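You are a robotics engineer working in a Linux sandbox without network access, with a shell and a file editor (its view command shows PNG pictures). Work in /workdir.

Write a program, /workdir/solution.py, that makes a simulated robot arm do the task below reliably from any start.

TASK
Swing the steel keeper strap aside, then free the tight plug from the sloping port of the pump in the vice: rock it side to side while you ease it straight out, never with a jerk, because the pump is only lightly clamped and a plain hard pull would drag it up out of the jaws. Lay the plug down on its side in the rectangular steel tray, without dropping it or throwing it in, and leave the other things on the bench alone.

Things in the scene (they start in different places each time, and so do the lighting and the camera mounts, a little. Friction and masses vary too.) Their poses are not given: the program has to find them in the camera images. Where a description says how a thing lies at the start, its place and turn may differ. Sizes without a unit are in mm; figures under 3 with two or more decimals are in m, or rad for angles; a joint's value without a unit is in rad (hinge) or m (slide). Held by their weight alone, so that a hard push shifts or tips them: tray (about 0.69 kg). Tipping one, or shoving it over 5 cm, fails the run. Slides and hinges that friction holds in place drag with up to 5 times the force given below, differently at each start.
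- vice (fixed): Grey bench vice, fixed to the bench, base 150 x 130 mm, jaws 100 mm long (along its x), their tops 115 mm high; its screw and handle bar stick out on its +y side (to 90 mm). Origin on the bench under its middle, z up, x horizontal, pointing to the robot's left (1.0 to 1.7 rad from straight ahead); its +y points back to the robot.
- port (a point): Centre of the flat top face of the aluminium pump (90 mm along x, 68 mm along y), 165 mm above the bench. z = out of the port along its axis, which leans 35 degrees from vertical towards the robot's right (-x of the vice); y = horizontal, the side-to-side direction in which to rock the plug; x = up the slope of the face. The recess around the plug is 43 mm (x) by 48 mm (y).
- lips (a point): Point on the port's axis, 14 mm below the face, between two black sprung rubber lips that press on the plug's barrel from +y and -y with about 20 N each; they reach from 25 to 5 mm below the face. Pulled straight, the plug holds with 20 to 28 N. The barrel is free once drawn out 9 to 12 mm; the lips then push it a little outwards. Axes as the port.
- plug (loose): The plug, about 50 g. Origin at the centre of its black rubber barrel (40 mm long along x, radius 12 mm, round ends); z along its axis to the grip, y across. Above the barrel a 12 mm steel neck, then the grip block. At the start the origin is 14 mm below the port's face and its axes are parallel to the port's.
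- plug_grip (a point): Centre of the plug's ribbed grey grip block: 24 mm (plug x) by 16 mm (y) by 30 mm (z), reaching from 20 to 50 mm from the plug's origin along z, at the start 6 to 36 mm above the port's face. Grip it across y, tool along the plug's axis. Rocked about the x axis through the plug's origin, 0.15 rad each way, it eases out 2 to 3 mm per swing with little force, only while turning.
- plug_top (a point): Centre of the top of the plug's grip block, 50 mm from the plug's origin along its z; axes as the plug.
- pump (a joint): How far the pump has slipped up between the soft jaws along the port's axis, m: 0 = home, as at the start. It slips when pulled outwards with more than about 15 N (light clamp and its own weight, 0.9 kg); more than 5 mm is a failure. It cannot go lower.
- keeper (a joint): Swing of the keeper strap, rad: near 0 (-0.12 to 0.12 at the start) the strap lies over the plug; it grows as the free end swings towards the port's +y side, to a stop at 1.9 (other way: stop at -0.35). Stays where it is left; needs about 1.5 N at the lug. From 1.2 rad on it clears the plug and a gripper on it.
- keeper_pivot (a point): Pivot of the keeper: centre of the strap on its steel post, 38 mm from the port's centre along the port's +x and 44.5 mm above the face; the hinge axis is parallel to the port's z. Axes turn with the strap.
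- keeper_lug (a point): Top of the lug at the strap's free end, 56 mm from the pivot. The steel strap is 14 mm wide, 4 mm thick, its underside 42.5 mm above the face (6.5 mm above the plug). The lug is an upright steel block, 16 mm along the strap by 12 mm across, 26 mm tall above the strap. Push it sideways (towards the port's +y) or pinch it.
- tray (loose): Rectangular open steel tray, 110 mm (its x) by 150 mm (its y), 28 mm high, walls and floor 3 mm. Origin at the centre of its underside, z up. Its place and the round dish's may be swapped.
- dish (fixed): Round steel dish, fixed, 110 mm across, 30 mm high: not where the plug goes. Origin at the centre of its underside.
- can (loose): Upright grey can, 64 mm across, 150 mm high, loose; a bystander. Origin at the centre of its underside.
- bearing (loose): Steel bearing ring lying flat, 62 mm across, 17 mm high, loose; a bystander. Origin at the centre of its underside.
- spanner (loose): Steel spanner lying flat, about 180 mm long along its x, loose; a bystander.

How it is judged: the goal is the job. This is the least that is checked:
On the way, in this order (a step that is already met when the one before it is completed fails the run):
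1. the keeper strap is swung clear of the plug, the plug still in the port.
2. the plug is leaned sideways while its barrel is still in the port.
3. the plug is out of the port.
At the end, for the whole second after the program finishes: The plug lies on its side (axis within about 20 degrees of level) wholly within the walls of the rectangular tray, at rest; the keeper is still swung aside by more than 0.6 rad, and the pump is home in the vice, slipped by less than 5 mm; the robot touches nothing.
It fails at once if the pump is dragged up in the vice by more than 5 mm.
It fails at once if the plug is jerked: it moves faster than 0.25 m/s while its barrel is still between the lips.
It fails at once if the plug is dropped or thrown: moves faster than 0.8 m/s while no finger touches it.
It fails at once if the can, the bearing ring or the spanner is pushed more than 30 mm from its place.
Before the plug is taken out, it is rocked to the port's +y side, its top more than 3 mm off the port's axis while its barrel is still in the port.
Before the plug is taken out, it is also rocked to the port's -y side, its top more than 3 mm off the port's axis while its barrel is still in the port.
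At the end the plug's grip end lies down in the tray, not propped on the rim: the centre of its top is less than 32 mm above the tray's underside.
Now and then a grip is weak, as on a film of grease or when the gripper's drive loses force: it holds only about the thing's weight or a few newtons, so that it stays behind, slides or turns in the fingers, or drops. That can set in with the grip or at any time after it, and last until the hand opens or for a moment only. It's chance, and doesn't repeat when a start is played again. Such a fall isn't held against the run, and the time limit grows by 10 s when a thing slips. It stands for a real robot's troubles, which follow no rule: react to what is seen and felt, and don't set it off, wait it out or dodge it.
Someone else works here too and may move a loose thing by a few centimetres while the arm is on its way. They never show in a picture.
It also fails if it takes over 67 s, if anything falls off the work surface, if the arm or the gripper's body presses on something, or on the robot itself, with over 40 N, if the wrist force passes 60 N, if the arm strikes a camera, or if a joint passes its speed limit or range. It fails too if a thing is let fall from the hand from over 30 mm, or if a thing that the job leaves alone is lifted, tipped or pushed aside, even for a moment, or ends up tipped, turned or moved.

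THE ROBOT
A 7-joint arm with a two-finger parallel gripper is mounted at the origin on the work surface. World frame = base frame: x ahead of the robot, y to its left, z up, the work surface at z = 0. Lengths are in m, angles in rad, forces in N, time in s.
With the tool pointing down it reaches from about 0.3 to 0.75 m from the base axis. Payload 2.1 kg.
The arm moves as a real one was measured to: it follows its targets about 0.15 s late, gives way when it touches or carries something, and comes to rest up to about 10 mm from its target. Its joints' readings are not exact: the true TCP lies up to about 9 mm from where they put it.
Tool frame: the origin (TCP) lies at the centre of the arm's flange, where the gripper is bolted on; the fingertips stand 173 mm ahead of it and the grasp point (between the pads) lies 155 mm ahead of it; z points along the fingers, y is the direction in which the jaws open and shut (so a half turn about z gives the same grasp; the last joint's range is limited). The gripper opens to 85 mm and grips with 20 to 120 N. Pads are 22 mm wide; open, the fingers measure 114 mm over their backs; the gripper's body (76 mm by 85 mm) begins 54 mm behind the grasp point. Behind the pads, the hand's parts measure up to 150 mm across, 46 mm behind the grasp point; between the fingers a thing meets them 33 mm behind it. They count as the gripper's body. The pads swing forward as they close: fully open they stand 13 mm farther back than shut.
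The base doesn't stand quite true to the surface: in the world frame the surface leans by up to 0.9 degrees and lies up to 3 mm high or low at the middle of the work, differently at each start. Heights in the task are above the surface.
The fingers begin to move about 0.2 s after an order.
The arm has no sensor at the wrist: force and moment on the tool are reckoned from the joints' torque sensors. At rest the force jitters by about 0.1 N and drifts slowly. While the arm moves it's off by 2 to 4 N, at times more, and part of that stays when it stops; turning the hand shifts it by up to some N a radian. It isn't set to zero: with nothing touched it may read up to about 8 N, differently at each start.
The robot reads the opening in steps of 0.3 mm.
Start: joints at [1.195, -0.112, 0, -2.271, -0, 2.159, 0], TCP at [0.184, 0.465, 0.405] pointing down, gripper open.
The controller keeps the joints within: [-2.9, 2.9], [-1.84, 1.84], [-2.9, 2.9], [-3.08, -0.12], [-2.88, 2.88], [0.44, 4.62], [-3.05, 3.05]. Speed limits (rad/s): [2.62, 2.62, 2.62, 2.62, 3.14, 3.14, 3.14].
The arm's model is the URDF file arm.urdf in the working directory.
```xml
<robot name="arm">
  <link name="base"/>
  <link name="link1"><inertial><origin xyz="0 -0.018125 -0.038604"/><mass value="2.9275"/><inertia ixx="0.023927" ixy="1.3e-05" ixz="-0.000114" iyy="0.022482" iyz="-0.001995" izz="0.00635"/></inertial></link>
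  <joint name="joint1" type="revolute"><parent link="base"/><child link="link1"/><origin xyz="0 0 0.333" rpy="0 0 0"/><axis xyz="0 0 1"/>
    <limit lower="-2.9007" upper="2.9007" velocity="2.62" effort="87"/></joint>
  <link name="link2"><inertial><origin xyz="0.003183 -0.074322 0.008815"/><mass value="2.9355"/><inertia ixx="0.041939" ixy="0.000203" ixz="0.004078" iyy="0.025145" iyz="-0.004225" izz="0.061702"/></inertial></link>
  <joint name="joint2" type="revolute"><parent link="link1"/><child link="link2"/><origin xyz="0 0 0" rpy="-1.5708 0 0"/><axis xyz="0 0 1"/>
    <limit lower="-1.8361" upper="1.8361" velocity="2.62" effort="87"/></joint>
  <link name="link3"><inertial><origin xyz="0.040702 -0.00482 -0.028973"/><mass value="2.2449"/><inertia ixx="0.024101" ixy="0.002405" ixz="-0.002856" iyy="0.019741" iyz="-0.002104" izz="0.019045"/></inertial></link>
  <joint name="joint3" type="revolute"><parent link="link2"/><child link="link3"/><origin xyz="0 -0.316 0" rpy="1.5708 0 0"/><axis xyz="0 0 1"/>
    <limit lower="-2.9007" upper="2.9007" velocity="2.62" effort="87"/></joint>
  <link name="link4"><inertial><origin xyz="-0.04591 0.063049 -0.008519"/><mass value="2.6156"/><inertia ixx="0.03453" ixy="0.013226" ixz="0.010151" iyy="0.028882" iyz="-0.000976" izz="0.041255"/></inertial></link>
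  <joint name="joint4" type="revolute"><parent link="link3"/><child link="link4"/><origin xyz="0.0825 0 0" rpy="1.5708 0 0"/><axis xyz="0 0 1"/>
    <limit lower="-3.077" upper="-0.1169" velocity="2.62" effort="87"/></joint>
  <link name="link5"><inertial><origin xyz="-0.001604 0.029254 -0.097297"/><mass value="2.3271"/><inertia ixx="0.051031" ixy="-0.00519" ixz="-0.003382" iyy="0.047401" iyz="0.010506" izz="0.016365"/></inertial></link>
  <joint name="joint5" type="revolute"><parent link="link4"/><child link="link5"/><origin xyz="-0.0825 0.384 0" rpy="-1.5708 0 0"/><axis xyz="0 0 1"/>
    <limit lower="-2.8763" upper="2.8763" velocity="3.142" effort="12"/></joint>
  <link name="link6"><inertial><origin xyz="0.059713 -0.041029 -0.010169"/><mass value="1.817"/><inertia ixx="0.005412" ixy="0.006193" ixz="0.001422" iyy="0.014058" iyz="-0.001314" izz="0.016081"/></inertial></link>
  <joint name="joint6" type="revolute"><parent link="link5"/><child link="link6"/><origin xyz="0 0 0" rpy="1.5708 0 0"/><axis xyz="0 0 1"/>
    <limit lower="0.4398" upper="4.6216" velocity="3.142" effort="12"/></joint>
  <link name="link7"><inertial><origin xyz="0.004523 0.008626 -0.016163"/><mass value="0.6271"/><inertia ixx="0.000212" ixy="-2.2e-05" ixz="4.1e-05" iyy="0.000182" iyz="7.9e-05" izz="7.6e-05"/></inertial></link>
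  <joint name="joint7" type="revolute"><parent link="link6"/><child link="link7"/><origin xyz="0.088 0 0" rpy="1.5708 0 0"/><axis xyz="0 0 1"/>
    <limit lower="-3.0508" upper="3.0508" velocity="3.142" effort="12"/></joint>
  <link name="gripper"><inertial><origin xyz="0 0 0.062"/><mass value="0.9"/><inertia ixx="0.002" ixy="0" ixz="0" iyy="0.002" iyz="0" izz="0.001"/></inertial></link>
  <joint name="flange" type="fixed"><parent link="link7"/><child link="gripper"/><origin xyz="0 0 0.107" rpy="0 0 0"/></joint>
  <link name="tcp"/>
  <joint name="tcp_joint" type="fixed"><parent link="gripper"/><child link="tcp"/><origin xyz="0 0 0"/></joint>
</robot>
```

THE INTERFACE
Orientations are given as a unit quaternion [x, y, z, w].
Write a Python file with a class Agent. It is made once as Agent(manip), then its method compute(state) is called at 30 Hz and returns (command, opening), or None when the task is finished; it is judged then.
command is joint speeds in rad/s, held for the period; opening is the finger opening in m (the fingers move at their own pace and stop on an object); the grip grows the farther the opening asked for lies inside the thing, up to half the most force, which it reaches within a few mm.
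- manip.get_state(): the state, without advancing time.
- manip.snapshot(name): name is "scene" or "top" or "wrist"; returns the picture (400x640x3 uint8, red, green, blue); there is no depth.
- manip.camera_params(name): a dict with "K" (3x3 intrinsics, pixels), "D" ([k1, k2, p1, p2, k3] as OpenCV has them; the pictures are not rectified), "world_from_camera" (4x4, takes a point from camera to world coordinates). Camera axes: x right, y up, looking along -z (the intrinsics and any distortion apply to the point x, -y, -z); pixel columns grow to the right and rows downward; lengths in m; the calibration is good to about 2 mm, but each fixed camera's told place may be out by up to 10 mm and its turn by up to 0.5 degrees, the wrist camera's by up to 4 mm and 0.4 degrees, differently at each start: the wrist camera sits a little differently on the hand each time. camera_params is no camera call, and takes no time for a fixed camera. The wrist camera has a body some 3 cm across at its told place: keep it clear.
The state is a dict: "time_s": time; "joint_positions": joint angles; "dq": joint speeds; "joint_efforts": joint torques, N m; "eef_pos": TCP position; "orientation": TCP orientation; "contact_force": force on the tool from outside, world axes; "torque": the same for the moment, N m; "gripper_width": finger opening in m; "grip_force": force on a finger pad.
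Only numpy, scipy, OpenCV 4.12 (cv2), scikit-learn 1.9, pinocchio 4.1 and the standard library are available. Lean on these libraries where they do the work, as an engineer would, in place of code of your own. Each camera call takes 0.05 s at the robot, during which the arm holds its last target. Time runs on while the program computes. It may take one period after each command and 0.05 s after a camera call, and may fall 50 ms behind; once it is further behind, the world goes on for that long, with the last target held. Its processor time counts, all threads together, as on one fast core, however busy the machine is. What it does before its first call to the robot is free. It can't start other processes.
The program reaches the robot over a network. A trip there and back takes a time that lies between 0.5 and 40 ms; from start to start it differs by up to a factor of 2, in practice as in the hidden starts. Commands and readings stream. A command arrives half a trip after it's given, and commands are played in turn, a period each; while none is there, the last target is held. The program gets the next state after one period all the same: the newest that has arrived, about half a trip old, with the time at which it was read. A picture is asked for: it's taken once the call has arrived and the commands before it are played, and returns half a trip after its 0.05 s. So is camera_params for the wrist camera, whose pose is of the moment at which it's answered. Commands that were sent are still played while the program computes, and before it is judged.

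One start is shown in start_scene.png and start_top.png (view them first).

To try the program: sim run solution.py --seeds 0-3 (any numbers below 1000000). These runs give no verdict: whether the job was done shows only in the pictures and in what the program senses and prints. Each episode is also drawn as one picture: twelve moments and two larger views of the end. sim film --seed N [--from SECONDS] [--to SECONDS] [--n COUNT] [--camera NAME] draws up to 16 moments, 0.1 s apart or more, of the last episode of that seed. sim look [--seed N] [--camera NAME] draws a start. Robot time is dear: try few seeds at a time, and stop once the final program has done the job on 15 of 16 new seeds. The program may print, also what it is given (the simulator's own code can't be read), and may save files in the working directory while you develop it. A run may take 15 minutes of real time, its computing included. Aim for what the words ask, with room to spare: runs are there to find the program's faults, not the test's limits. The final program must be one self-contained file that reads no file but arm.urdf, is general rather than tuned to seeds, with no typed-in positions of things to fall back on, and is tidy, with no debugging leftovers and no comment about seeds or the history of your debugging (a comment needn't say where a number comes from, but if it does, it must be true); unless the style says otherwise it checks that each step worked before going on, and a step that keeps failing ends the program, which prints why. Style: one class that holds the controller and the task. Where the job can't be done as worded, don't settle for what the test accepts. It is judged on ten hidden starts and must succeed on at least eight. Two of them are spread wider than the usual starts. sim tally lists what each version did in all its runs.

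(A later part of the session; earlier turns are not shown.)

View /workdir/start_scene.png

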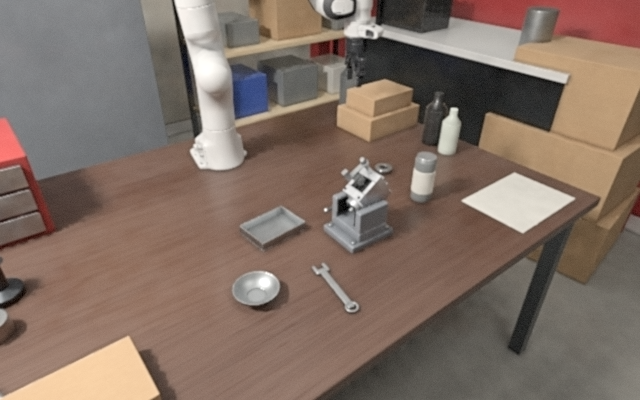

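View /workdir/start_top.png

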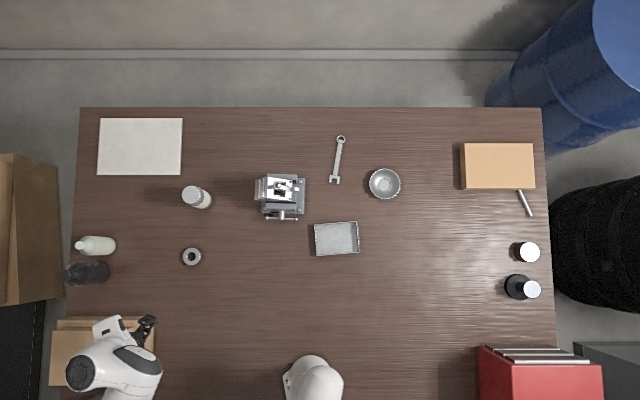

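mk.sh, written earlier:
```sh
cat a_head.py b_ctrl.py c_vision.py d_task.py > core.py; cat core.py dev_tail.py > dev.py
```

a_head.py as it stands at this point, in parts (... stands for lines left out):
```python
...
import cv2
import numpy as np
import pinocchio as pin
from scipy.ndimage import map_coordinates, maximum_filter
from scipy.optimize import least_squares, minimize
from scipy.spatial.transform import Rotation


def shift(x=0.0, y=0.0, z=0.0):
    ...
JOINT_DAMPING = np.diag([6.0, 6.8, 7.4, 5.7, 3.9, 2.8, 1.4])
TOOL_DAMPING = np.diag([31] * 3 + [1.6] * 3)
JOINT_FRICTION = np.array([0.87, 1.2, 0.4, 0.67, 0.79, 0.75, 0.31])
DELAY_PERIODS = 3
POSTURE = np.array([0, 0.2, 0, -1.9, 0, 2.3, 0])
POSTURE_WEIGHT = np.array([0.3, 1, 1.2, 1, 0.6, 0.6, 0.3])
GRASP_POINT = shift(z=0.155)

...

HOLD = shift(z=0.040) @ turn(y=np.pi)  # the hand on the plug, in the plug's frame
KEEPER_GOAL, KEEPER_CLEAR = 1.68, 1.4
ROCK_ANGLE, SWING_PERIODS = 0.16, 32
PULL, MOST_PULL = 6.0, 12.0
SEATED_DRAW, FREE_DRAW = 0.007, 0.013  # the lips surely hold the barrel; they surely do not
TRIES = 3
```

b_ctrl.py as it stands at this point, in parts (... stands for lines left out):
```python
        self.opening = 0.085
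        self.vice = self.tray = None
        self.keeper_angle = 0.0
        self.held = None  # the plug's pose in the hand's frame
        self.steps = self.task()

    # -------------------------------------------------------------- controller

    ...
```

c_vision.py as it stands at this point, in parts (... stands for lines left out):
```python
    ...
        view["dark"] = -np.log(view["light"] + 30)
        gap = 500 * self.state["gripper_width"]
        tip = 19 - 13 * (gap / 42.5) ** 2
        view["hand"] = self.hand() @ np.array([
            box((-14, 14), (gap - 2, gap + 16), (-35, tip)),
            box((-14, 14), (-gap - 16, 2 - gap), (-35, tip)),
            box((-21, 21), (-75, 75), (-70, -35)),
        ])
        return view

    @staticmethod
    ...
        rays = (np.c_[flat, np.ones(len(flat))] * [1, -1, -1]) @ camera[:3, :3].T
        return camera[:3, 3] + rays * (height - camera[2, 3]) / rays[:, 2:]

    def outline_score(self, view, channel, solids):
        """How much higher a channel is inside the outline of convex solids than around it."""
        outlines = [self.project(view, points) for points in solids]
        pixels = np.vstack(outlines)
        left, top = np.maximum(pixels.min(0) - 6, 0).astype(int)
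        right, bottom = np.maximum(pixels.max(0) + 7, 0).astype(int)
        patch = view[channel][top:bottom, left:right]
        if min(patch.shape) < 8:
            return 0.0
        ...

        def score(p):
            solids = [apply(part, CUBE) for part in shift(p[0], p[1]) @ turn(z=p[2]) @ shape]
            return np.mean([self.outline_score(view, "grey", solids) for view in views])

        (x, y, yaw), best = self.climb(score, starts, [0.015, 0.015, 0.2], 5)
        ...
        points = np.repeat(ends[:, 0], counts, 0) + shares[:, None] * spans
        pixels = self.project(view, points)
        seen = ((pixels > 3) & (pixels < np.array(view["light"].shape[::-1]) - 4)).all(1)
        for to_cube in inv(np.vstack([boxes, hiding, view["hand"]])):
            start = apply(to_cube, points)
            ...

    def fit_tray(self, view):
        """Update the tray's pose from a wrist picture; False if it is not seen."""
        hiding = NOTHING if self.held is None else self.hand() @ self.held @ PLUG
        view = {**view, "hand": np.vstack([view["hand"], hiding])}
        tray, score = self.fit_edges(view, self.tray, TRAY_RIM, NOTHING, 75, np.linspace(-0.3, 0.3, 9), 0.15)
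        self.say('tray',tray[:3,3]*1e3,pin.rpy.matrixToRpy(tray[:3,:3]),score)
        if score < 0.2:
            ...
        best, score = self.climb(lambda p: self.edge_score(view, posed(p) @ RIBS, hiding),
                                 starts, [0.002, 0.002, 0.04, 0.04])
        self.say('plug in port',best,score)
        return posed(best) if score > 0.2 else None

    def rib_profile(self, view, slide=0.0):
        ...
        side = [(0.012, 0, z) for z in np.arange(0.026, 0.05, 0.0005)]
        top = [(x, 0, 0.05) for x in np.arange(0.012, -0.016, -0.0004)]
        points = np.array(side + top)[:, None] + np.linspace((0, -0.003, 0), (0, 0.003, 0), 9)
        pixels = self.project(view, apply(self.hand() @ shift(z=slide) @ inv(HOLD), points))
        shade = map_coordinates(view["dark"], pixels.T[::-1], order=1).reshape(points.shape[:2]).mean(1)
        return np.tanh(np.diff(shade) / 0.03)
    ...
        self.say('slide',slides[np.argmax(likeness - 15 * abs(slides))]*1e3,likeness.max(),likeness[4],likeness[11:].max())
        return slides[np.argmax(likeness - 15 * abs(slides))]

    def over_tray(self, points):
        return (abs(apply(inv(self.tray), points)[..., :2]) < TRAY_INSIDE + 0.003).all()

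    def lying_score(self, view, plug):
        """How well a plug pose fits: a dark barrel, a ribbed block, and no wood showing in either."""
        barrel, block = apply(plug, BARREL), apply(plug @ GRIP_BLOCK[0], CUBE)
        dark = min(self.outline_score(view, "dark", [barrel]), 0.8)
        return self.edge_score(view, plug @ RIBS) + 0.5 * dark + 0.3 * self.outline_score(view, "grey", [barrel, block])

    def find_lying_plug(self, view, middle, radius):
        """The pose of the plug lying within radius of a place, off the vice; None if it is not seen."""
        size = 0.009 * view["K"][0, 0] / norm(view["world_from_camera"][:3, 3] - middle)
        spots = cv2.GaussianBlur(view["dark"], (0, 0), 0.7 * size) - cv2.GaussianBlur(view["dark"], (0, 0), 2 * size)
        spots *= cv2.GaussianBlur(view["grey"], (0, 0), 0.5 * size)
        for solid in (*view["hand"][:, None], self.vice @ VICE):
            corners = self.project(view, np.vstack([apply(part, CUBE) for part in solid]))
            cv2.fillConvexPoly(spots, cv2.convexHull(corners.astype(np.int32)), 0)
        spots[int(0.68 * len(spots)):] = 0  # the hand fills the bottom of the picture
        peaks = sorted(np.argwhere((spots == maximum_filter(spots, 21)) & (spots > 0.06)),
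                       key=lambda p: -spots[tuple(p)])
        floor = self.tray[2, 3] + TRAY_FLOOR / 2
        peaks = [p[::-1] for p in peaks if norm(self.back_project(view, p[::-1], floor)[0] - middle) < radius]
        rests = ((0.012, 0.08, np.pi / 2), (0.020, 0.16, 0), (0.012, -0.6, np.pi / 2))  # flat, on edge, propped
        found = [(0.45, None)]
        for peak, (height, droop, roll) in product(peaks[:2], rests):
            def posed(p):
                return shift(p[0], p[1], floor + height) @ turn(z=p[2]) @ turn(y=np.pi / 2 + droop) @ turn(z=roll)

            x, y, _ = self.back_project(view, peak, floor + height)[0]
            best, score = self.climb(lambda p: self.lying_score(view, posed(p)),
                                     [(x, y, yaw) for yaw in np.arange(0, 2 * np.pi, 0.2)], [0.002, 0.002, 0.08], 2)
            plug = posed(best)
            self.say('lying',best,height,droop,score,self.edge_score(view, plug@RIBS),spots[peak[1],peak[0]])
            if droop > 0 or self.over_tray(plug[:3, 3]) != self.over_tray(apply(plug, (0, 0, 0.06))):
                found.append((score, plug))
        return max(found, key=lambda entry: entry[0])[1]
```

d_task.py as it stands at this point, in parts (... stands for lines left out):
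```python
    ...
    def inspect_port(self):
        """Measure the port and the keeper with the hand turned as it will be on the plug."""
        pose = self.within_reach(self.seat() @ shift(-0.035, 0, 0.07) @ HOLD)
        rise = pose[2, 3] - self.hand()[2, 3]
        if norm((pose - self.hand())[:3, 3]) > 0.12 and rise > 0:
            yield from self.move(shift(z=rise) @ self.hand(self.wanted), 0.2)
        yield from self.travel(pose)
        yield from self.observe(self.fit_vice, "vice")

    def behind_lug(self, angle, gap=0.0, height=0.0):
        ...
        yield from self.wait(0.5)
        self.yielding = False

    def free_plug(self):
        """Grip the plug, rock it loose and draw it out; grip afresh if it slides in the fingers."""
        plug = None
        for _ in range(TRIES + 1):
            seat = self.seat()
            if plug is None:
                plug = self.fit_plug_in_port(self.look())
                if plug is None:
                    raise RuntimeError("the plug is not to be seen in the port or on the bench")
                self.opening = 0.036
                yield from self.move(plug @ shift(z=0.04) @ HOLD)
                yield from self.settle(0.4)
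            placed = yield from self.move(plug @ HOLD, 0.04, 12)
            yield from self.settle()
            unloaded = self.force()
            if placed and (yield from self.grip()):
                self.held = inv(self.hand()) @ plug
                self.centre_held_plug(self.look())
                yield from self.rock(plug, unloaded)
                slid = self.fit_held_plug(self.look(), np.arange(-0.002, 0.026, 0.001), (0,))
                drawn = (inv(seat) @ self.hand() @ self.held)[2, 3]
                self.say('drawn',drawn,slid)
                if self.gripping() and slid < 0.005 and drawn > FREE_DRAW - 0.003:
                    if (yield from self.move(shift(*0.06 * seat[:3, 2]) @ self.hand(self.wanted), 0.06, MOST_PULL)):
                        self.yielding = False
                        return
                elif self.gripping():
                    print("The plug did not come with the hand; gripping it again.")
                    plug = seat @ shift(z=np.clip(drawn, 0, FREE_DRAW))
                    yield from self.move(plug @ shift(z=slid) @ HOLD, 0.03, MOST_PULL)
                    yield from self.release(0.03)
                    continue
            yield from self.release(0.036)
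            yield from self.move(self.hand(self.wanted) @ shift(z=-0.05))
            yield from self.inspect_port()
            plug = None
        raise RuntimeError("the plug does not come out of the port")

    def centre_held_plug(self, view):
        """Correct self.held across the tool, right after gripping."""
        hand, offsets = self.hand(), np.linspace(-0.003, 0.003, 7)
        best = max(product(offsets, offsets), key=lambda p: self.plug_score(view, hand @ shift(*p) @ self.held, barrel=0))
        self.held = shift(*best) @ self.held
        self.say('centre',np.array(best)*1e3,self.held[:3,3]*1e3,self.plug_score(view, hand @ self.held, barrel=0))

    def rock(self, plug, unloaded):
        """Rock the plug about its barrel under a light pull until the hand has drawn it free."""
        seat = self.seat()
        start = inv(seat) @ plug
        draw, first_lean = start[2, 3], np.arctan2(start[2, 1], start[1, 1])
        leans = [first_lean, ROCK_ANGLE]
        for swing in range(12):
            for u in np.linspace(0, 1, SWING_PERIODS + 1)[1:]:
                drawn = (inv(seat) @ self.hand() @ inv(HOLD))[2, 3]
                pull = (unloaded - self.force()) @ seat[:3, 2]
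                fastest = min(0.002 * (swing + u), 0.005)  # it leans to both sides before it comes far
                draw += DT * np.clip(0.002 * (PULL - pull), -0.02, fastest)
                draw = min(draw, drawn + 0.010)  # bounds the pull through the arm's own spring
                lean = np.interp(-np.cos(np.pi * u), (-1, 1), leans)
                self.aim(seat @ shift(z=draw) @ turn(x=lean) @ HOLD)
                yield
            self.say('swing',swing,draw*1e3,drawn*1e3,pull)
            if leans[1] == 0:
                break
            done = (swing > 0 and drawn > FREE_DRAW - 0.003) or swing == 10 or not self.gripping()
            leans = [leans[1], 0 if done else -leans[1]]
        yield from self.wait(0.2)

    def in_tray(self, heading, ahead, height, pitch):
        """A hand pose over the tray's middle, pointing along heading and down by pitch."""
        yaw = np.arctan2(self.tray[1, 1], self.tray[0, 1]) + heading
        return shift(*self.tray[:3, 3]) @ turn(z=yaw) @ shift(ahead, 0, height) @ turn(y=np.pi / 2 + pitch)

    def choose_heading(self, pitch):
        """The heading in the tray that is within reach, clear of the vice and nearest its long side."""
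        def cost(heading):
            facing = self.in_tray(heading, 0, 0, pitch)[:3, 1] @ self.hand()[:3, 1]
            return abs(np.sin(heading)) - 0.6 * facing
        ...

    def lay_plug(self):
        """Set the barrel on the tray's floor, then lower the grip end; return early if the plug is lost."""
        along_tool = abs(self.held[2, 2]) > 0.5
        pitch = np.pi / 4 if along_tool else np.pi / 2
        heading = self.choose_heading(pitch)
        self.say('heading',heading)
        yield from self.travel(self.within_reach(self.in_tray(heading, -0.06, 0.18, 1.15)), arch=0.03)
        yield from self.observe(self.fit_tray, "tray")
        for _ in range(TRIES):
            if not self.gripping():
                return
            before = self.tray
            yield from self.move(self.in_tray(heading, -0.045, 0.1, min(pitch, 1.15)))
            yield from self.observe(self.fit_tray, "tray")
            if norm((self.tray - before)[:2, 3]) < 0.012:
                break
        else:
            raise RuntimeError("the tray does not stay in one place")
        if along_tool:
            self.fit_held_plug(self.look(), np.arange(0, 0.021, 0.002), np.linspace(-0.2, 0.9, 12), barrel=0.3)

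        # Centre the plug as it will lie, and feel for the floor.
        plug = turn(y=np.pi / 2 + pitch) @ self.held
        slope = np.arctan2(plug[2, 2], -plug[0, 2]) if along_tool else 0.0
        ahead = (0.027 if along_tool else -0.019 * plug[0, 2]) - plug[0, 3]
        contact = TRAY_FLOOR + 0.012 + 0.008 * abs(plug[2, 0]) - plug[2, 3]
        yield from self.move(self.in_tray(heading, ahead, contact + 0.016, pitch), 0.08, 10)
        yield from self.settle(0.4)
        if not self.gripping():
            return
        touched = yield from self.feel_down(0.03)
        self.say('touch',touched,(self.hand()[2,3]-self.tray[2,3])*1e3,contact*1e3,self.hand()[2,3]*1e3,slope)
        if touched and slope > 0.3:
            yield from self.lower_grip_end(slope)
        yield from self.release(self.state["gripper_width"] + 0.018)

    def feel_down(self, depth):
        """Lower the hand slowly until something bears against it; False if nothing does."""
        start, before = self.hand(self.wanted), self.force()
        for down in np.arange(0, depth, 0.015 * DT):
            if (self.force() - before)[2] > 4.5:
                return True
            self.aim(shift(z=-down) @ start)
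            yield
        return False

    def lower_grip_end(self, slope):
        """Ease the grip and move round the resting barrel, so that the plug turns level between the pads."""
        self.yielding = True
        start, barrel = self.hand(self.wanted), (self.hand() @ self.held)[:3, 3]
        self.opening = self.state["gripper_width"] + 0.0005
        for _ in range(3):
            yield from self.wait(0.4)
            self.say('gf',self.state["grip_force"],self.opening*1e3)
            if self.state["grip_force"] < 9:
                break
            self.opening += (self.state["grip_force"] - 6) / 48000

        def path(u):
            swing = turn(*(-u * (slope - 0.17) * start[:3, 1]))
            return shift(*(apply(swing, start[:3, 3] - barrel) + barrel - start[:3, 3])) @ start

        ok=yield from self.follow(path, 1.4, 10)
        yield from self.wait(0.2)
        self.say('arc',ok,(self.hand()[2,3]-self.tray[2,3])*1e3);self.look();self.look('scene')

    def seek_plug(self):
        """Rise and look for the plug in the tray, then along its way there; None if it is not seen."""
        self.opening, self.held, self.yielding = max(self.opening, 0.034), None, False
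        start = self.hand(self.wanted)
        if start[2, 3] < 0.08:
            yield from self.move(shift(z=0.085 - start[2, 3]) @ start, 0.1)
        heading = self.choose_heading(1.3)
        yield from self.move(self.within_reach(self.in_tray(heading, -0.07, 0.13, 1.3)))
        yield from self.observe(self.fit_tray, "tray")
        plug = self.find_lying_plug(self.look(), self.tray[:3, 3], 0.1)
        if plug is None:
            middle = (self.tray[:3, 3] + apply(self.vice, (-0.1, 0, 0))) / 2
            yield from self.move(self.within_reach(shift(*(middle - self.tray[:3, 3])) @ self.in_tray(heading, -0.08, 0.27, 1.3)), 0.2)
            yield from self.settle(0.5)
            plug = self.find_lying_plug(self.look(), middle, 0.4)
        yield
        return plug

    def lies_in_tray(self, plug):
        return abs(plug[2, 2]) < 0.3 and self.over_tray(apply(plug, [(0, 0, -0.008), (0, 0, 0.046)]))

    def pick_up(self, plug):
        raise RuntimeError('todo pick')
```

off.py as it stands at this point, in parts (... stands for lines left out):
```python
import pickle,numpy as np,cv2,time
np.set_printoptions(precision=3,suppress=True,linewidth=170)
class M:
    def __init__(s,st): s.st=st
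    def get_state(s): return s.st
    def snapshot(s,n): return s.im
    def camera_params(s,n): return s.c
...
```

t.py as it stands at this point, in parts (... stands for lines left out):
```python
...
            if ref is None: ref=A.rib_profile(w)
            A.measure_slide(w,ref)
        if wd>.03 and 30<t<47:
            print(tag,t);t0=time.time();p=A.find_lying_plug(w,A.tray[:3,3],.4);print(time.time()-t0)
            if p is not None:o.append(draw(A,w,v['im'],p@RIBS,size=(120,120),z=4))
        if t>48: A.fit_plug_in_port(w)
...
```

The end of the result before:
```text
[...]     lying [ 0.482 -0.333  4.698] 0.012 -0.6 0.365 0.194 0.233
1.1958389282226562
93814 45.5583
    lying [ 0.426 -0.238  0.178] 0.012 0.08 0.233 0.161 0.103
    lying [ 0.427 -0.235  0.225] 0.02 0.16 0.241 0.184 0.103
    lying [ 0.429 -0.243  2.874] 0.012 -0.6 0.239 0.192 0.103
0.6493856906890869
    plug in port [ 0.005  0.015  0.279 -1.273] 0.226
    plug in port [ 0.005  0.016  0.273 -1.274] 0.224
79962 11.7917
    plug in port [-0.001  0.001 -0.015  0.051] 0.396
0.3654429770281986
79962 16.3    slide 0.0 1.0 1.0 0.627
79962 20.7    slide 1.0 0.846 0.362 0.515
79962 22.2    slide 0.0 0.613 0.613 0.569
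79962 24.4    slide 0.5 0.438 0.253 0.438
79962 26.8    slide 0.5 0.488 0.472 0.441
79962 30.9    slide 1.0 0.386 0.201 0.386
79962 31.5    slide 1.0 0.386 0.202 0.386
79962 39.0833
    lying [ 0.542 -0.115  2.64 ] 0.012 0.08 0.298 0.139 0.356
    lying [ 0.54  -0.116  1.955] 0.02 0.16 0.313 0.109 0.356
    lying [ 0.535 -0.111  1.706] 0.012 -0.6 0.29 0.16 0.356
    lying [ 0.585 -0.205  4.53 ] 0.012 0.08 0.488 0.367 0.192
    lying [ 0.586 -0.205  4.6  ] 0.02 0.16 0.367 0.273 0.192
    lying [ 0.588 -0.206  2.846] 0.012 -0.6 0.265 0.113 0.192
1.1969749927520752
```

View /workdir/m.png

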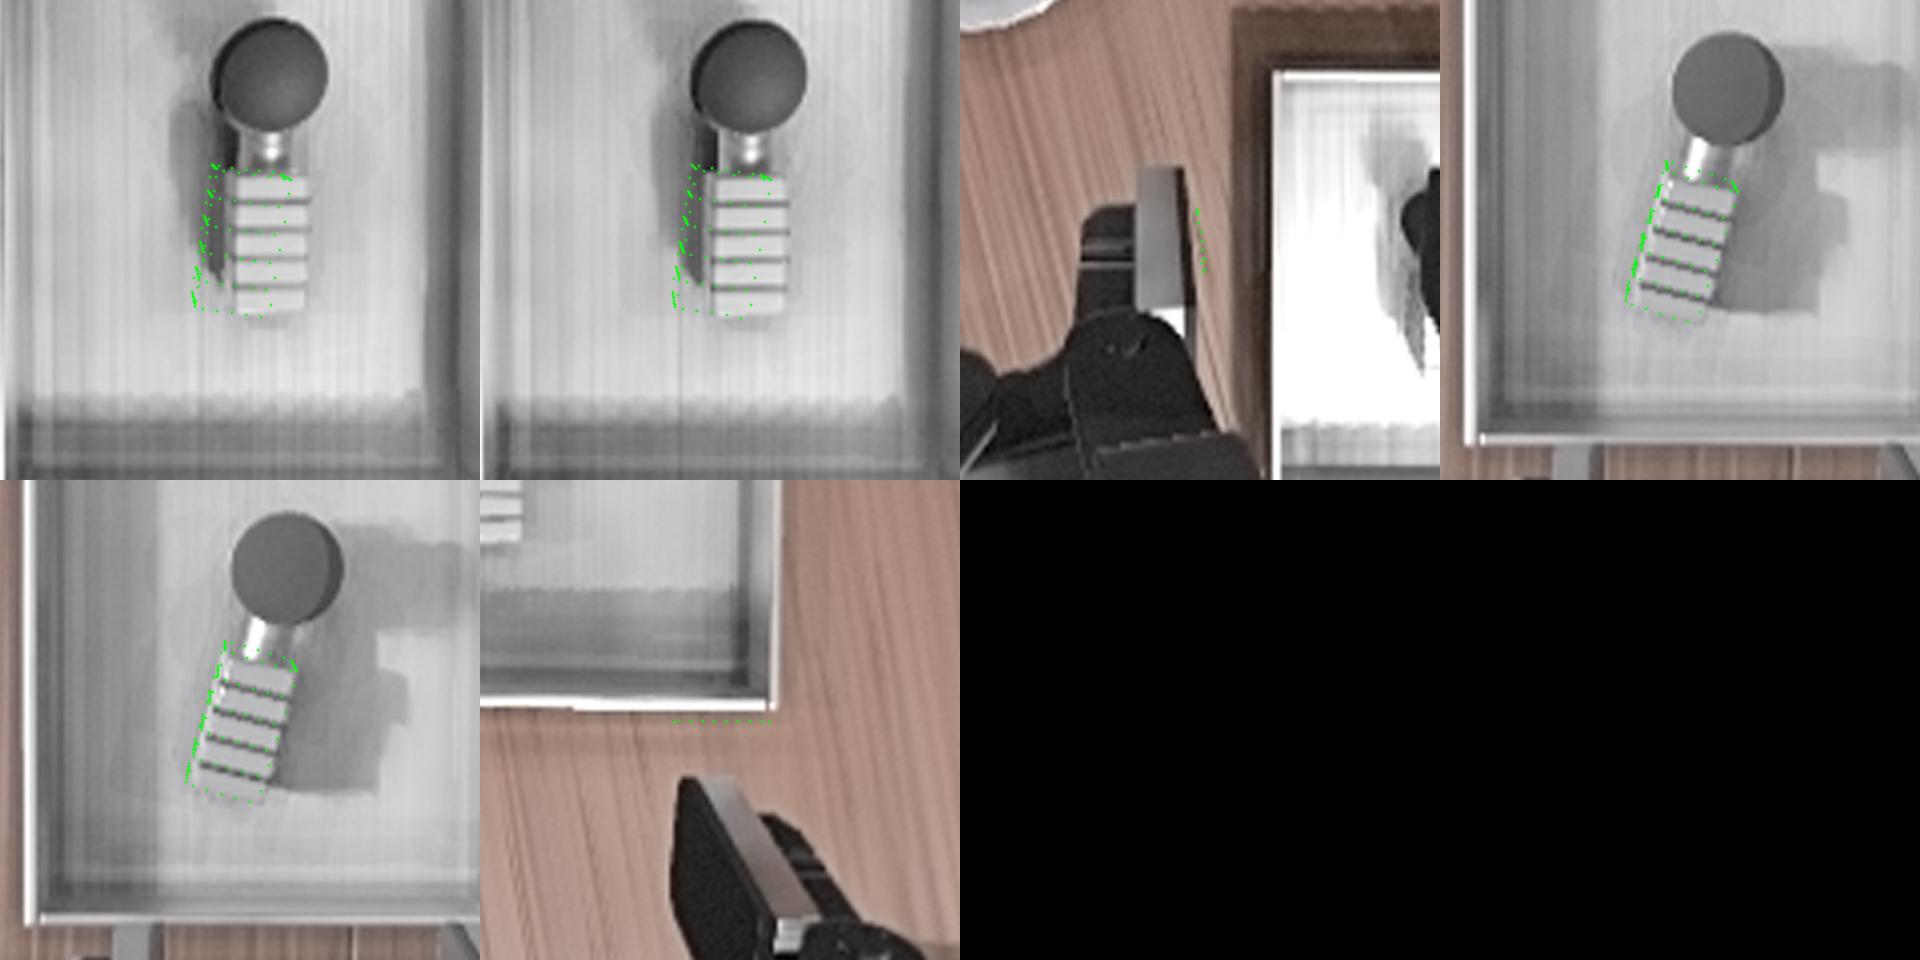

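```bash
cd /workdir; python - <<'E'
s=open('a_head.py').read()
a=s.index('BARREL =');b=s.index('TRAY = ')
s=(s[:a]+s[b:]).replace("from scipy.spatial.transform import Rotation\n","")
s=s.replace("TRIES = 3","LOWEST = 0.028  # height of the grasp point over the bench with the slanted fingertips just off the tray's floor\nTRIES = 3")
open('a_head.py','w').write(s)

s=open('b_ctrl.py').read()
s=s.replace("        self.held = None  # the plug's pose in the hand's frame\n","""        self.held = None  # the plug's pose in the hand's frame
        self.camera_from_hand = inv(manip.camera_params("wrist")["world_from_camera"]) @ self.hand()
""")
open('b_ctrl.py','w').write(s)

s=open('c_vision.py').read()
s=s.replace('''view["hand"] = self.hand() @ np.array([''','''view["HAND"] = view["world_from_camera"] @ self.camera_from_hand if name == "wrist" else self.hand()
        view["hand"] = view["HAND"] @ np.array([''')
s=s.replace('''        hiding = NOTHING if self.held is None else self.hand() @ self.held @ PLUG
        view = {**view, "hand": np.vstack([view["hand"], hiding])}
''','').replace('''(-70, -35)),
''','''(-70, -35)),
            *(NOTHING if self.held is None else self.held @ PLUG),
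''')
s=s.replace('view["hand"]','view["in_the_way"]').replace('"HAND"','"hand"').replace("apply(self.hand() @ shift(z=slide)",'apply(view["hand"] @ shift(z=slide)')
s=s.replace('''        pixels = self.project(view, apply(view["hand"] @ shift(z=slide) @ inv(HOLD), points))
        shade = map_coordinates(view["dark"], pixels.T[::-1], order=1).reshape(points.shape[:2]).mean(1)
''','''        shade = self.sample(view, "dark", apply(view["hand"] @ shift(z=slide) @ inv(HOLD), points)).mean(1)
''')
s=s.replace('''    def outline_score(self, view, channel, solids):
        """How much higher a channel is inside''','''    def sample(self, view, channel, points):
        """A channel of the picture at these points in the world."""
        pixels = self.project(view, points)
        return map_coordinates(view[channel], pixels.T[::-1], order=1, mode="nearest").reshape(points.shape[:-1])

    def outline_score(self, view, solids):
        """How much greyer the picture is inside''').replace("patch = view[channel]",'patch = view["grey"]').replace('outline_score(view, "grey", solids)','outline_score(view, solids)')
s=s[:s.index('    def over_tray')]+'''    def lying_score(self, view, plug):
        """How well a plug lying with its x level fits: a dark barrel and a ribbed block that is not wood."""
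        ring = [(0.024 * np.cos(a), 0, 0.017 * np.sin(a)) for a in np.arange(12) * np.pi / 6]
        shade = self.sample(view, "dark", apply(plug, np.multiply.outer((0.25, 1), ring)))
        dark = min(shade[0].mean() - np.percentile(shade[1], 65), 0.6)
        block = np.array(list(product((-0.006, -0.002, 0.002, 0.006), [0], np.arange(0.023, 0.048, 0.001))))
        strips = apply(plug, [block + (x, 0, 0) for x in (0, -0.02, 0.02)])
        pixels, normals = self.edge_pixels(view, strips, plug[:3, 0])
        grey = self.sample(view, "grey", strips)
        ribbed = (self.edge_strength(view, pixels, normals, 1.0).reshape(3, -1) * grey).mean(1).clip(0)
        likeness = 2 * ribbed + 0.5 * grey.mean(1)
        return dark + likeness[0] - likeness[1:].mean() - (1 - grey[0].mean())

    def find_lying_plug(self, view):
        """The pose of the plug lying on the bench or in the tray; None if it is not seen."""
        height = self.tray[2, 3] + 0.02
        size = 0.009 * view["K"][0, 0] / (view["world_from_camera"][2, 3] - height)
        spots = cv2.GaussianBlur(view["dark"], (0, 0), size) - cv2.GaussianBlur(view["dark"], (0, 0), 2 * size)
        spots *= cv2.GaussianBlur(view["grey"], (0, 0), 0.7 * size)
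        for solid in (*view["in_the_way"][:, None], self.vice @ VICE):
            corners = self.project(view, np.vstack([apply(part, 1.2 * CUBE) for part in solid]))
            cv2.fillConvexPoly(spots, cv2.convexHull(corners.clip(-1e4, 1e4).astype(np.int32)), 0)
        spots[int(0.68 * len(spots)):] = 0  # the hand fills the bottom of the picture
        peaks = np.argwhere((spots == maximum_filter(spots, 21)) & (spots > 0.03))
        best, best_score = None, 0.6
        yaws = np.linspace(0, 2 * np.pi, 60, endpoint=False)
        for peak in sorted(peaks, key=lambda p: -spots[tuple(p)])[:4]:
            barrel = shift(*self.back_project(view, peak[::-1], height)[0])
            poses = [barrel @ turn(z=yaw) @ turn(x=np.pi / 2) for yaw in yaws]
            scores = gaussian_filter1d([self.lying_score(view, pose) for pose in poses], 0.8, mode="wrap")
            self.say('lying',peak[::-1],barrel[:2,3],yaws[scores.argmax()],scores.max(),spots[tuple(peak)])
            if scores.max() > best_score:
                best, best_score = poses[scores.argmax()], scores.max()
        return best

'''
open('c_vision.py','w').write(s)
s=open('a_head.py').read().replace("import map_coordinates","import gaussian_filter1d, map_coordinates");open('a_head.py','w').write(s)

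s=open('d_task.py').read()
a=s.index('    def free_plug');b=s.index('    def in_tray')
s=s[:a]+'''    def free_plug(self):
        """Grip the plug, rock it loose and draw it out; grip afresh if it slides in the fingers."""
        plug = None
        for _ in range(TRIES + 1):
            seat = self.seat()
            if plug is None:
                plug = self.fit_plug_in_port(self.look())
                if plug is None:
                    raise RuntimeError("the plug is not to be seen")
                self.opening = 0.036
                yield from self.move(self.grasp_at_port(plug) @ shift(z=-0.04))
                yield from self.settle(0.4)
            placed = yield from self.move(self.grasp_at_port(plug), 0.04, 10)
            if placed:
                yield from self.settle()
            unloaded = self.force()
            if placed and (yield from self.grip()) and self.state["gripper_width"] < 0.0168:
                self.held = inv(self.grasp_at_port(plug)) @ plug
                drawn = (inv(seat) @ plug)[2, 3]
                if drawn < FREE_DRAW:
                    drawn = yield from self.rock(plug, unloaded)
                if drawn < SEATED_DRAW and self.gripping():
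                    print("The plug does not come with the hand; gripping it again.")
                    plug = seat @ shift(z=max(drawn, 0))
                    yield from self.release(0.036)
                    continue
                yield from self.move(shift(*0.06 * seat[:3, 2]) @ self.hand(self.wanted), 0.05, MOST_PULL)
                if self.gripping() and (inv(seat) @ self.hand() @ self.held)[2, 3] > 0.05:
                    self.yielding = False
                    return
            print("The plug is not in the hand; looking at the port again.")
            yield from self.release(0.036)
            yield from self.move(self.hand(self.wanted) @ shift(z=-0.05))
            yield from self.inspect_port()
            plug = None
        raise RuntimeError("the plug does not come out of the port")

    def grasp_at_port(self, plug):
        """The hand's pose on the grip block: along the plug's axis, or from above if it has toppled."""
        seat = self.seat()
        topple = np.arctan2(-plug[:3, 0] @ seat[:3, 2], plug[:3, 2] @ seat[:3, 2])
        if abs(topple) < 0.3:
            return plug @ HOLD
        hand = plug @ shift(z=0.036) @ turn(y=np.pi - topple)
        return hand @ shift(z=min((inv(seat) @ hand)[2, 3] - SEAT_DEPTH - 0.023, 0))

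    def rock(self, plug, unloaded):
        """Rock the plug about its barrel under a light pull; return how far out of its seat it came.

        It ends upright, once the plug is free or has slid in the fingers while still firmly seated.
        """
        seat, reference = self.seat(), self.rib_profile(self.look())
        start = inv(seat) @ plug
        draw, slid = start[2, 3], 0.0
        leans = np.arctan2(start[2, 1], start[1, 1]), ROCK_ANGLE
        pulling = True
        for swing in range(MOST_SWINGS + 1):
            for u in np.linspace(0, 1, SWING_PERIODS + 1)[1:]:
                risen = (inv(seat) @ self.hand() @ inv(HOLD))[2, 3]
                pull = (unloaded - self.force()) @ seat[:3, 2]
                fastest = pulling * min(0.0025 * (swing + u), 0.005)  # it leans to both sides before it comes far
                draw += DT * np.clip(0.002 * (PULL - pull), -0.02, fastest)
                draw = min(draw, risen + 0.010)  # bounds the pull through the arm's own spring
                lean = np.interp(-np.cos(np.pi * u), (-1, 1), leans)
                self.aim(seat @ shift(z=draw) @ turn(x=lean) @ HOLD)
                yield
            slid = self.measure_slide(self.look(), reference)
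            drawn = risen - slid
            self.say('swing',swing,draw*1e3,drawn*1e3,pull)
            if leans[1] == 0:
                return drawn
            pulling = self.gripping() and (slid < 0.003 or drawn > SEATED_DRAW - 0.001)
            done = not pulling or (swing > 0 and drawn > FREE_DRAW) or swing == MOST_SWINGS - 1
            leans = leans[1], 0 if done else -leans[1]

'''+s[b:]
s=s.replace("draw, slid = start[2, 3], 0.0","draw = start[2, 3]")
s=s[:s.index('        if along_tool:\n')]+'''
        # Centre the plug as it will lie, and feel for the floor.
        middle = apply(turn(y=np.pi / 2 + pitch) @ self.held, (0, 0, 0.019))
        ahead, height = (0.0, 0.068) if along_tool else (-middle[0], 0.052)
        yield from self.move(self.in_tray(heading, ahead, 0.09, pitch))
        touched = not (yield from self.move(self.in_tray(heading, ahead, height, pitch), 0.05, 8))
        if not touched:
            yield from self.wait(0.25)
            touched = yield from self.feel_down(height - (LOWEST if along_tool else 0.02))
        self.say('touch',touched,(self.hand()[2,3]-self.tray[2,3])*1e3)
        if touched and along_tool and self.gripping():
            yield from self.lower_grip_end()
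        yield from self.release(max(self.state["gripper_width"], 0.016) + 0.018)

    def feel_down(self, depth):
        """Lower the hand slowly until something bears against it; False if nothing does."""
        start, before = self.hand(self.wanted), self.force()
        for down in np.arange(0, depth, 0.015 * DT):
            if (self.force() - before)[2] > 4.5:
                return True
            self.aim(shift(z=-down) @ start)
            yield
        return False

    def lower_grip_end(self):
        """Ease the grip and move round the resting barrel, so that the plug turns level between the pads."""
        self.yielding = True
        self.opening = self.state["gripper_width"] + 0.0005
        for _ in range(TRIES):
            yield from self.wait(0.37)
            if self.state["grip_force"] < 9:
                break
            self.opening += (self.state["grip_force"] - 6) / PAD_STIFFNESS
        start, radius = self.hand(self.wanted), HOLD[2, 3]
        drop = max(self.hand()[2, 3] - self.tray[2, 3] - LOWEST, 0)
        first, last = np.arcsin(min(0.17 + drop / radius, 0.97)), np.arcsin(0.17)
        back = np.cross((0, 0, 1), start[:3, 1])

        def path(u):
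            slope = first + u * (last - first)
            return (shift(*(radius * (np.cos(slope) - np.cos(first)) * back))
                    @ shift(z=radius * (np.sin(slope) - np.sin(first))) @ start)

        ok=yield from self.follow(path, 1.4, 8)
        yield from self.wait(0.1)
        self.say('arc',ok,(self.hand()[2,3]-self.tray[2,3])*1e3,self.state['grip_force'])

    def seek_plug(self):
        """Rise and look for the plug in the tray, then from there to the vice; None if it is not seen."""
        self.opening, self.held, self.yielding = max(self.opening, 0.034), None, False
        yield from self.rise_to(0.08)
        heading = self.choose_heading(STEEP)
        yield from self.move(self.within_reach(self.in_tray(heading, -0.07, 0.13, STEEP)))
        yield from self.observe(self.fit_tray, "tray")
        plug = self.find_lying_plug(self.look())
        if plug is not None and self.lies_in_tray(plug):
            return plug
        print("The plug is not lying in the tray; fetching it.")
        way = self.vice[:3, 3] - self.tray[:3, 3]
        stations = list(np.linspace(0, 1 - 0.08 / norm(way), 2 + int(norm(way) / 0.4)))
        while True:
            if plug is not None:
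                aside = plug[:2, 3] - self.tray[:2, 3]
                yield from self.hop(self.clear_view(shift(*aside) @ self.in_tray(heading, -0.06, 0.11, STEEP)))
                yield from self.settle(0.6)
                plug = self.find_lying_plug(self.look())
            if plug is not None or not stations:
                return plug
            yield from self.hop(self.clear_view(shift(*(stations.pop(0) * way)) @ self.in_tray(heading, -0.14, 0.25, STEEP)))
            yield from self.settle(0.4)
            plug = self.find_lying_plug(self.look())

    def lies_in_tray(self, plug):
        ends = apply(inv(self.tray) @ plug, [(0, 0, -0.006), (0, 0, 0.046)])
        return (abs(ends[:, :2]) < TRAY_INSIDE).all()

    def vice_clearance(self, hand):
        """Roughly how far the hand and its camera are from the vice and the pump."""
        lattice = np.array(list(product((-1, 0, 1), repeat=3)))
        points = apply(inv(self.vice) @ hand, np.vstack([apply(part, lattice) for part in HAND]))
        return min(norm((abs(apply(inv(part), points)) - 1).clip(0) * norm(part[:3, :3], axis=0), axis=1).min()
                   for part in (*VICE, *(PORT @ PIVOT @ POST), *(PORT @ PIVOT @ turn(z=-self.keeper_angle) @ KEEPER)))

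    def clear_view(self, pose):
        """A viewing pose raised until it is clear of the vice, and brought within reach."""
        while self.vice_clearance(pose) < 0.04:
            pose = shift(z=0.02) @ pose
        return self.within_reach(pose)

    def rise_to(self, height):
        start = self.hand(self.wanted)
        if start[2, 3] < height - 0.005:
            yield from self.move(shift(z=height - start[2, 3]) @ start, 0.15)

    def hop(self, goal):
        """Travel to a goal, first rising and last descending as far as it takes to clear the vice."""
        start = self.hand(self.wanted)
        for height in np.arange(0.06, 0.4, 0.04):
            ends = [self.solve(shift(z=max(height - pose[2, 3], 0)) @ pose) for pose in (start, goal)]
            if all(end is not None for end in ends) and all(
                    self.vice_clearance(self.hand(joints)) > 0.02 for joints in np.linspace(*ends, 12)[1:-1]):
                yield from self.rise_to(height)
                yield from self.travel(self.hand(ends[1]))
                if height > goal[2, 3] and not (yield from self.move(goal, 0.15, 15)):
                    raise RuntimeError("the hand met something on its way down")
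                return
        raise RuntimeError("there is no way past the vice")

    def pick_up(self, plug):
        """Take the lying plug by its grip block from above, feeling for whatever it lies on."""
        block = shift(*apply(plug, (0, 0, 0.034))[:2], self.tray[2, 3] + 0.052)
        yaw = np.arctan2(-plug[1, 2], -plug[0, 2])
        grasps = [block @ turn(z=yaw + flip) @ turn(y=np.pi + tilt) for flip in (0, np.pi) for tilt in (0, -0.4, 0.4)]
        options = [(grasp, self.solve(grasp)) for grasp in grasps
                   if min(self.vice_clearance(shift(z=z) @ grasp) for z in (-0.03, 0, 0.04)) > 0.004]
        options = [(0.1 * abs(joints - self.wanted).max() + 10 * grasp[2, 2], grasp)
                   for grasp, joints in options if joints is not None]
        if not options:
            raise RuntimeError("the plug lies where the hand cannot get at it")
        grasp = min(options, key=lambda option: option[0])[1]
        self.opening = 0.04
        yield from self.hop(shift(z=0.04) @ grasp)
        if (yield from self.move(grasp, 0.06, 8)):
            yield from self.wait(0.25)
            yield from self.feel_down(0.038)
        self.say('pick at',(self.hand()[2,3]-self.tray[2,3])*1e3)
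        grasp = shift(z=self.hand()[2, 3] + 0.004 - grasp[2, 3]) @ grasp
        yield from self.move(grasp)
        yield from self.wait(0.2)
        yield from self.grip()
        self.held, self.yielding = inv(grasp) @ plug, False
        self.say('picked',self.state['gripper_width']*1e3)
        yield from self.rise_to(0.1)
'''
s=s.replace('''        rise = pose[2, 3] - self.hand()[2, 3]
        if norm((pose - self.hand())[:3, 3]) > 0.12 and rise > 0:
            yield from self.move(shift(z=rise) @ self.hand(self.wanted), 0.2)
        yield from self.travel(pose)
''','''        yield from self.travel(pose) if norm((pose - self.hand())[:3, 3]) < 0.12 else self.hop(pose)
''')
s=s.replace('''        along_tool = abs(self.held[2, 2]) > 0.5
        pitch = np.pi / 4 if along_tool else np.pi / 2
''','''        if not self.gripping():
            return
        along_tool = abs(self.held[2, 2]) > 0.8
        pitch = np.pi / 4 if along_tool else np.pi / 2 + np.arctan(self.held[2, 2] / self.held[0, 2])
''').replace("yield from self.travel(self.within_reach(self.in_tray(heading, -0.06, 0.18, 1.15)), arch=0.03)","yield from self.hop(self.within_reach(self.in_tray(heading, -0.06, 0.18, 1.15)))")
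open('d_task.py','w').write(s)
s=open('a_head.py').read()
s=s.replace("ROCK_ANGLE, SWING_PERIODS = 0.16, 32","ROCK_ANGLE, SWING_PERIODS, MOST_SWINGS = 0.16, 30, 12").replace("TRIES = 3","STEEP = 1.3  # pitch of the hand at which its camera looks straight down\nTRIES = 3").replace("DELAY_PERIODS = 3\n","DELAY_PERIODS = 3\nPAD_STIFFNESS = 48000\n").replace("PULL, MOST_PULL = 6.0, 12.0","PULL, MOST_PULL = 6.0, 9.0")
s=s.replace("NOTHING =","""HAND = np.array([  # fingers, knuckles, body, camera
    box((-11, 11), (-32, 32), (-30, 18)), box((-20, 20), (-62, 62), (-80, -30)),
    box((-42, 42), (-44, 44), (-140, -54)), box((-50, 50), (-50, 50), (-230, -140)),
    box((-95, -40), (-20, 45), (-150, -105)),
])
NOTHING =""")
open('a_head.py','w').write(s)
s=open('c_vision.py').read()
s=s.replace("        return posed(best) if score > 0.2 else None","""        if abs(best[3]) < 0.3:  # upright, so the recess holds it true along the slope
            best = (0, best[1], best[2], 0)
        return posed(best) if score > 0.27 else None""")
open('c_vision.py','w').write(s)
s=open('off.py').read()
s=s.replace("def __init__(s,st): s.st=st","def __init__(s,st):\n        d=pickle.load(open('d/p0_32300.pkl','rb'));s.st=d['st'];s.c=d['wrist'][1]")
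open('off.py','w').write(s)
E
sh mk.sh; sed -i 's/find_lying_plug(w,A.tray\[:3,3\],.4)/find_lying_plug(w)/' t.py; python t.py
```

View /workdir/m.png

```text
32300 10.9417
    plug in port [-0.     0.001  0.006 -0.014] 0.403
0.3897290257998418
32300 11.325
    plug in port [-0.001  0.001  0.022 -0.002] 0.424
0.3700853524799203
32300 14.9    slide 0.0 1.0 1.0 0.311
32300 22.6    slide 0.0 0.766 0.766 0.387
32300 26.3    slide 7.0 0.551 0.2 0.551
32300 28.1    slide 1.0 0.509 0.264 0.298
32300 28.4    slide 1.0 0.528 0.274 0.302
32300 36.6583
    lying [345 135] [ 0.592 -0.349] 6.178 1.131 0.289
    lying [398  91] [ 0.646 -0.324] 4.189 0.339 0.065
    lying [335 229] [ 0.563 -0.427] 2.618 0.334 0.063
    lying [398 164] [ 0.631 -0.385] 2.932 0.267 0.063
0.13292884826660156
32300 36.9917
    lying [344 135] [ 0.592 -0.349] 6.178 1.246 0.291
    lying [397 171] [ 0.629 -0.391] 2.932 0.298 0.07
    lying [398  91] [ 0.646 -0.324] 4.189 0.338 0.068
    lying [335 229] [ 0.563 -0.427] 2.618 0.415 0.062
0.1343984603881836
32300 39.2
    lying [410 218] [ 0.639 -0.303] 0.209 0.454 0.057
    lying [347 241] [ 0.545 -0.311] 0.105 0.498 0.054
    lying [274 128] [ 0.486 -0.132] 0.524 0.315 0.044
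    lying [237 144] [ 0.431 -0.14 ] 6.074 0.301 0.039
0.12455582618713379
93814 11.0333
    plug in port [0.    0.001 0.    0.   ] 0.477
0.47588748837936334
93814 11.4
    plug in port [ 0.     0.     0.001 -0.004] 0.481
0.4797704243038443
93814 15.2    slide 0.0 1.0 1.0 0.504
93814 23.0    slide 0.0 0.923 0.923 0.562
93814 25.8    slide 10.0 0.348 -0.146 0.348
93814 29.3    slide 14.0 0.342 -0.136 0.342
93814 42.8333
    lying [350 156] [ 0.526 -0.401] 5.969 1.013 0.19
    lying [299  86] [ 0.481 -0.341] 1.676 0.527 0.134
    lying [353 194] [ 0.53  -0.435] 0.419 0.412 0.075
    lying [297 221] [ 0.48  -0.459] 3.246 0.334 0.063
0.1310594081878662
93814 43.15
    lying [350 156] [ 0.527 -0.401] 5.969 0.99 0.189
    lying [298  86] [ 0.48  -0.341] 6.178 0.531 0.136
    lying [353 194] [ 0.53  -0.435] 0.419 0.401 0.074
    lying [295 221] [ 0.478 -0.459] 3.142 0.344 0.066
0.13335943222045898
93814 45.5583
    lying [230 226] [ 0.432 -0.242] 3.037 0.218 0.079
    lying [286 194] [ 0.51  -0.197] 5.55 0.284 0.038
    lying [616 161] [ 0.964 -0.148] 3.665 0.156 0.034
0.0967109203338623
    plug in port [ 0.005  0.015  0.279 -1.273] 0.226
    plug in port [ 0.005  0.016  0.273 -1.274] 0.224
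79962 11.7917
    plug in port [-0.001  0.001 -0.015  0.051] 0.396
0.3654429770281986
79962 16.3    slide 0.0 1.0 1.0 0.625
79962 20.7    slide 0.0 0.927 0.927 0.527
79962 22.2    slide 0.0 0.616 0.616 0.568
79962 24.4    slide 1.0 0.442 0.051 0.442
79962 26.8    slide 0.5 0.477 0.452 0.438
79962 30.9    slide 1.0 0.384 0.21 0.384
79962 31.5    slide 1.0 0.382 0.214 0.382
79962 39.0833
    lying [340 134] [ 0.541 -0.117] 6.074 1.146 0.222
    lying [400 211] [ 0.584 -0.203] 4.608 0.467 0.099
    lying [354 211] [ 0.54  -0.195] 3.351 0.46 0.074
    lying [317 212] [ 0.504 -0.189] 1.257 0.338 0.055
0.12827086448669434
```

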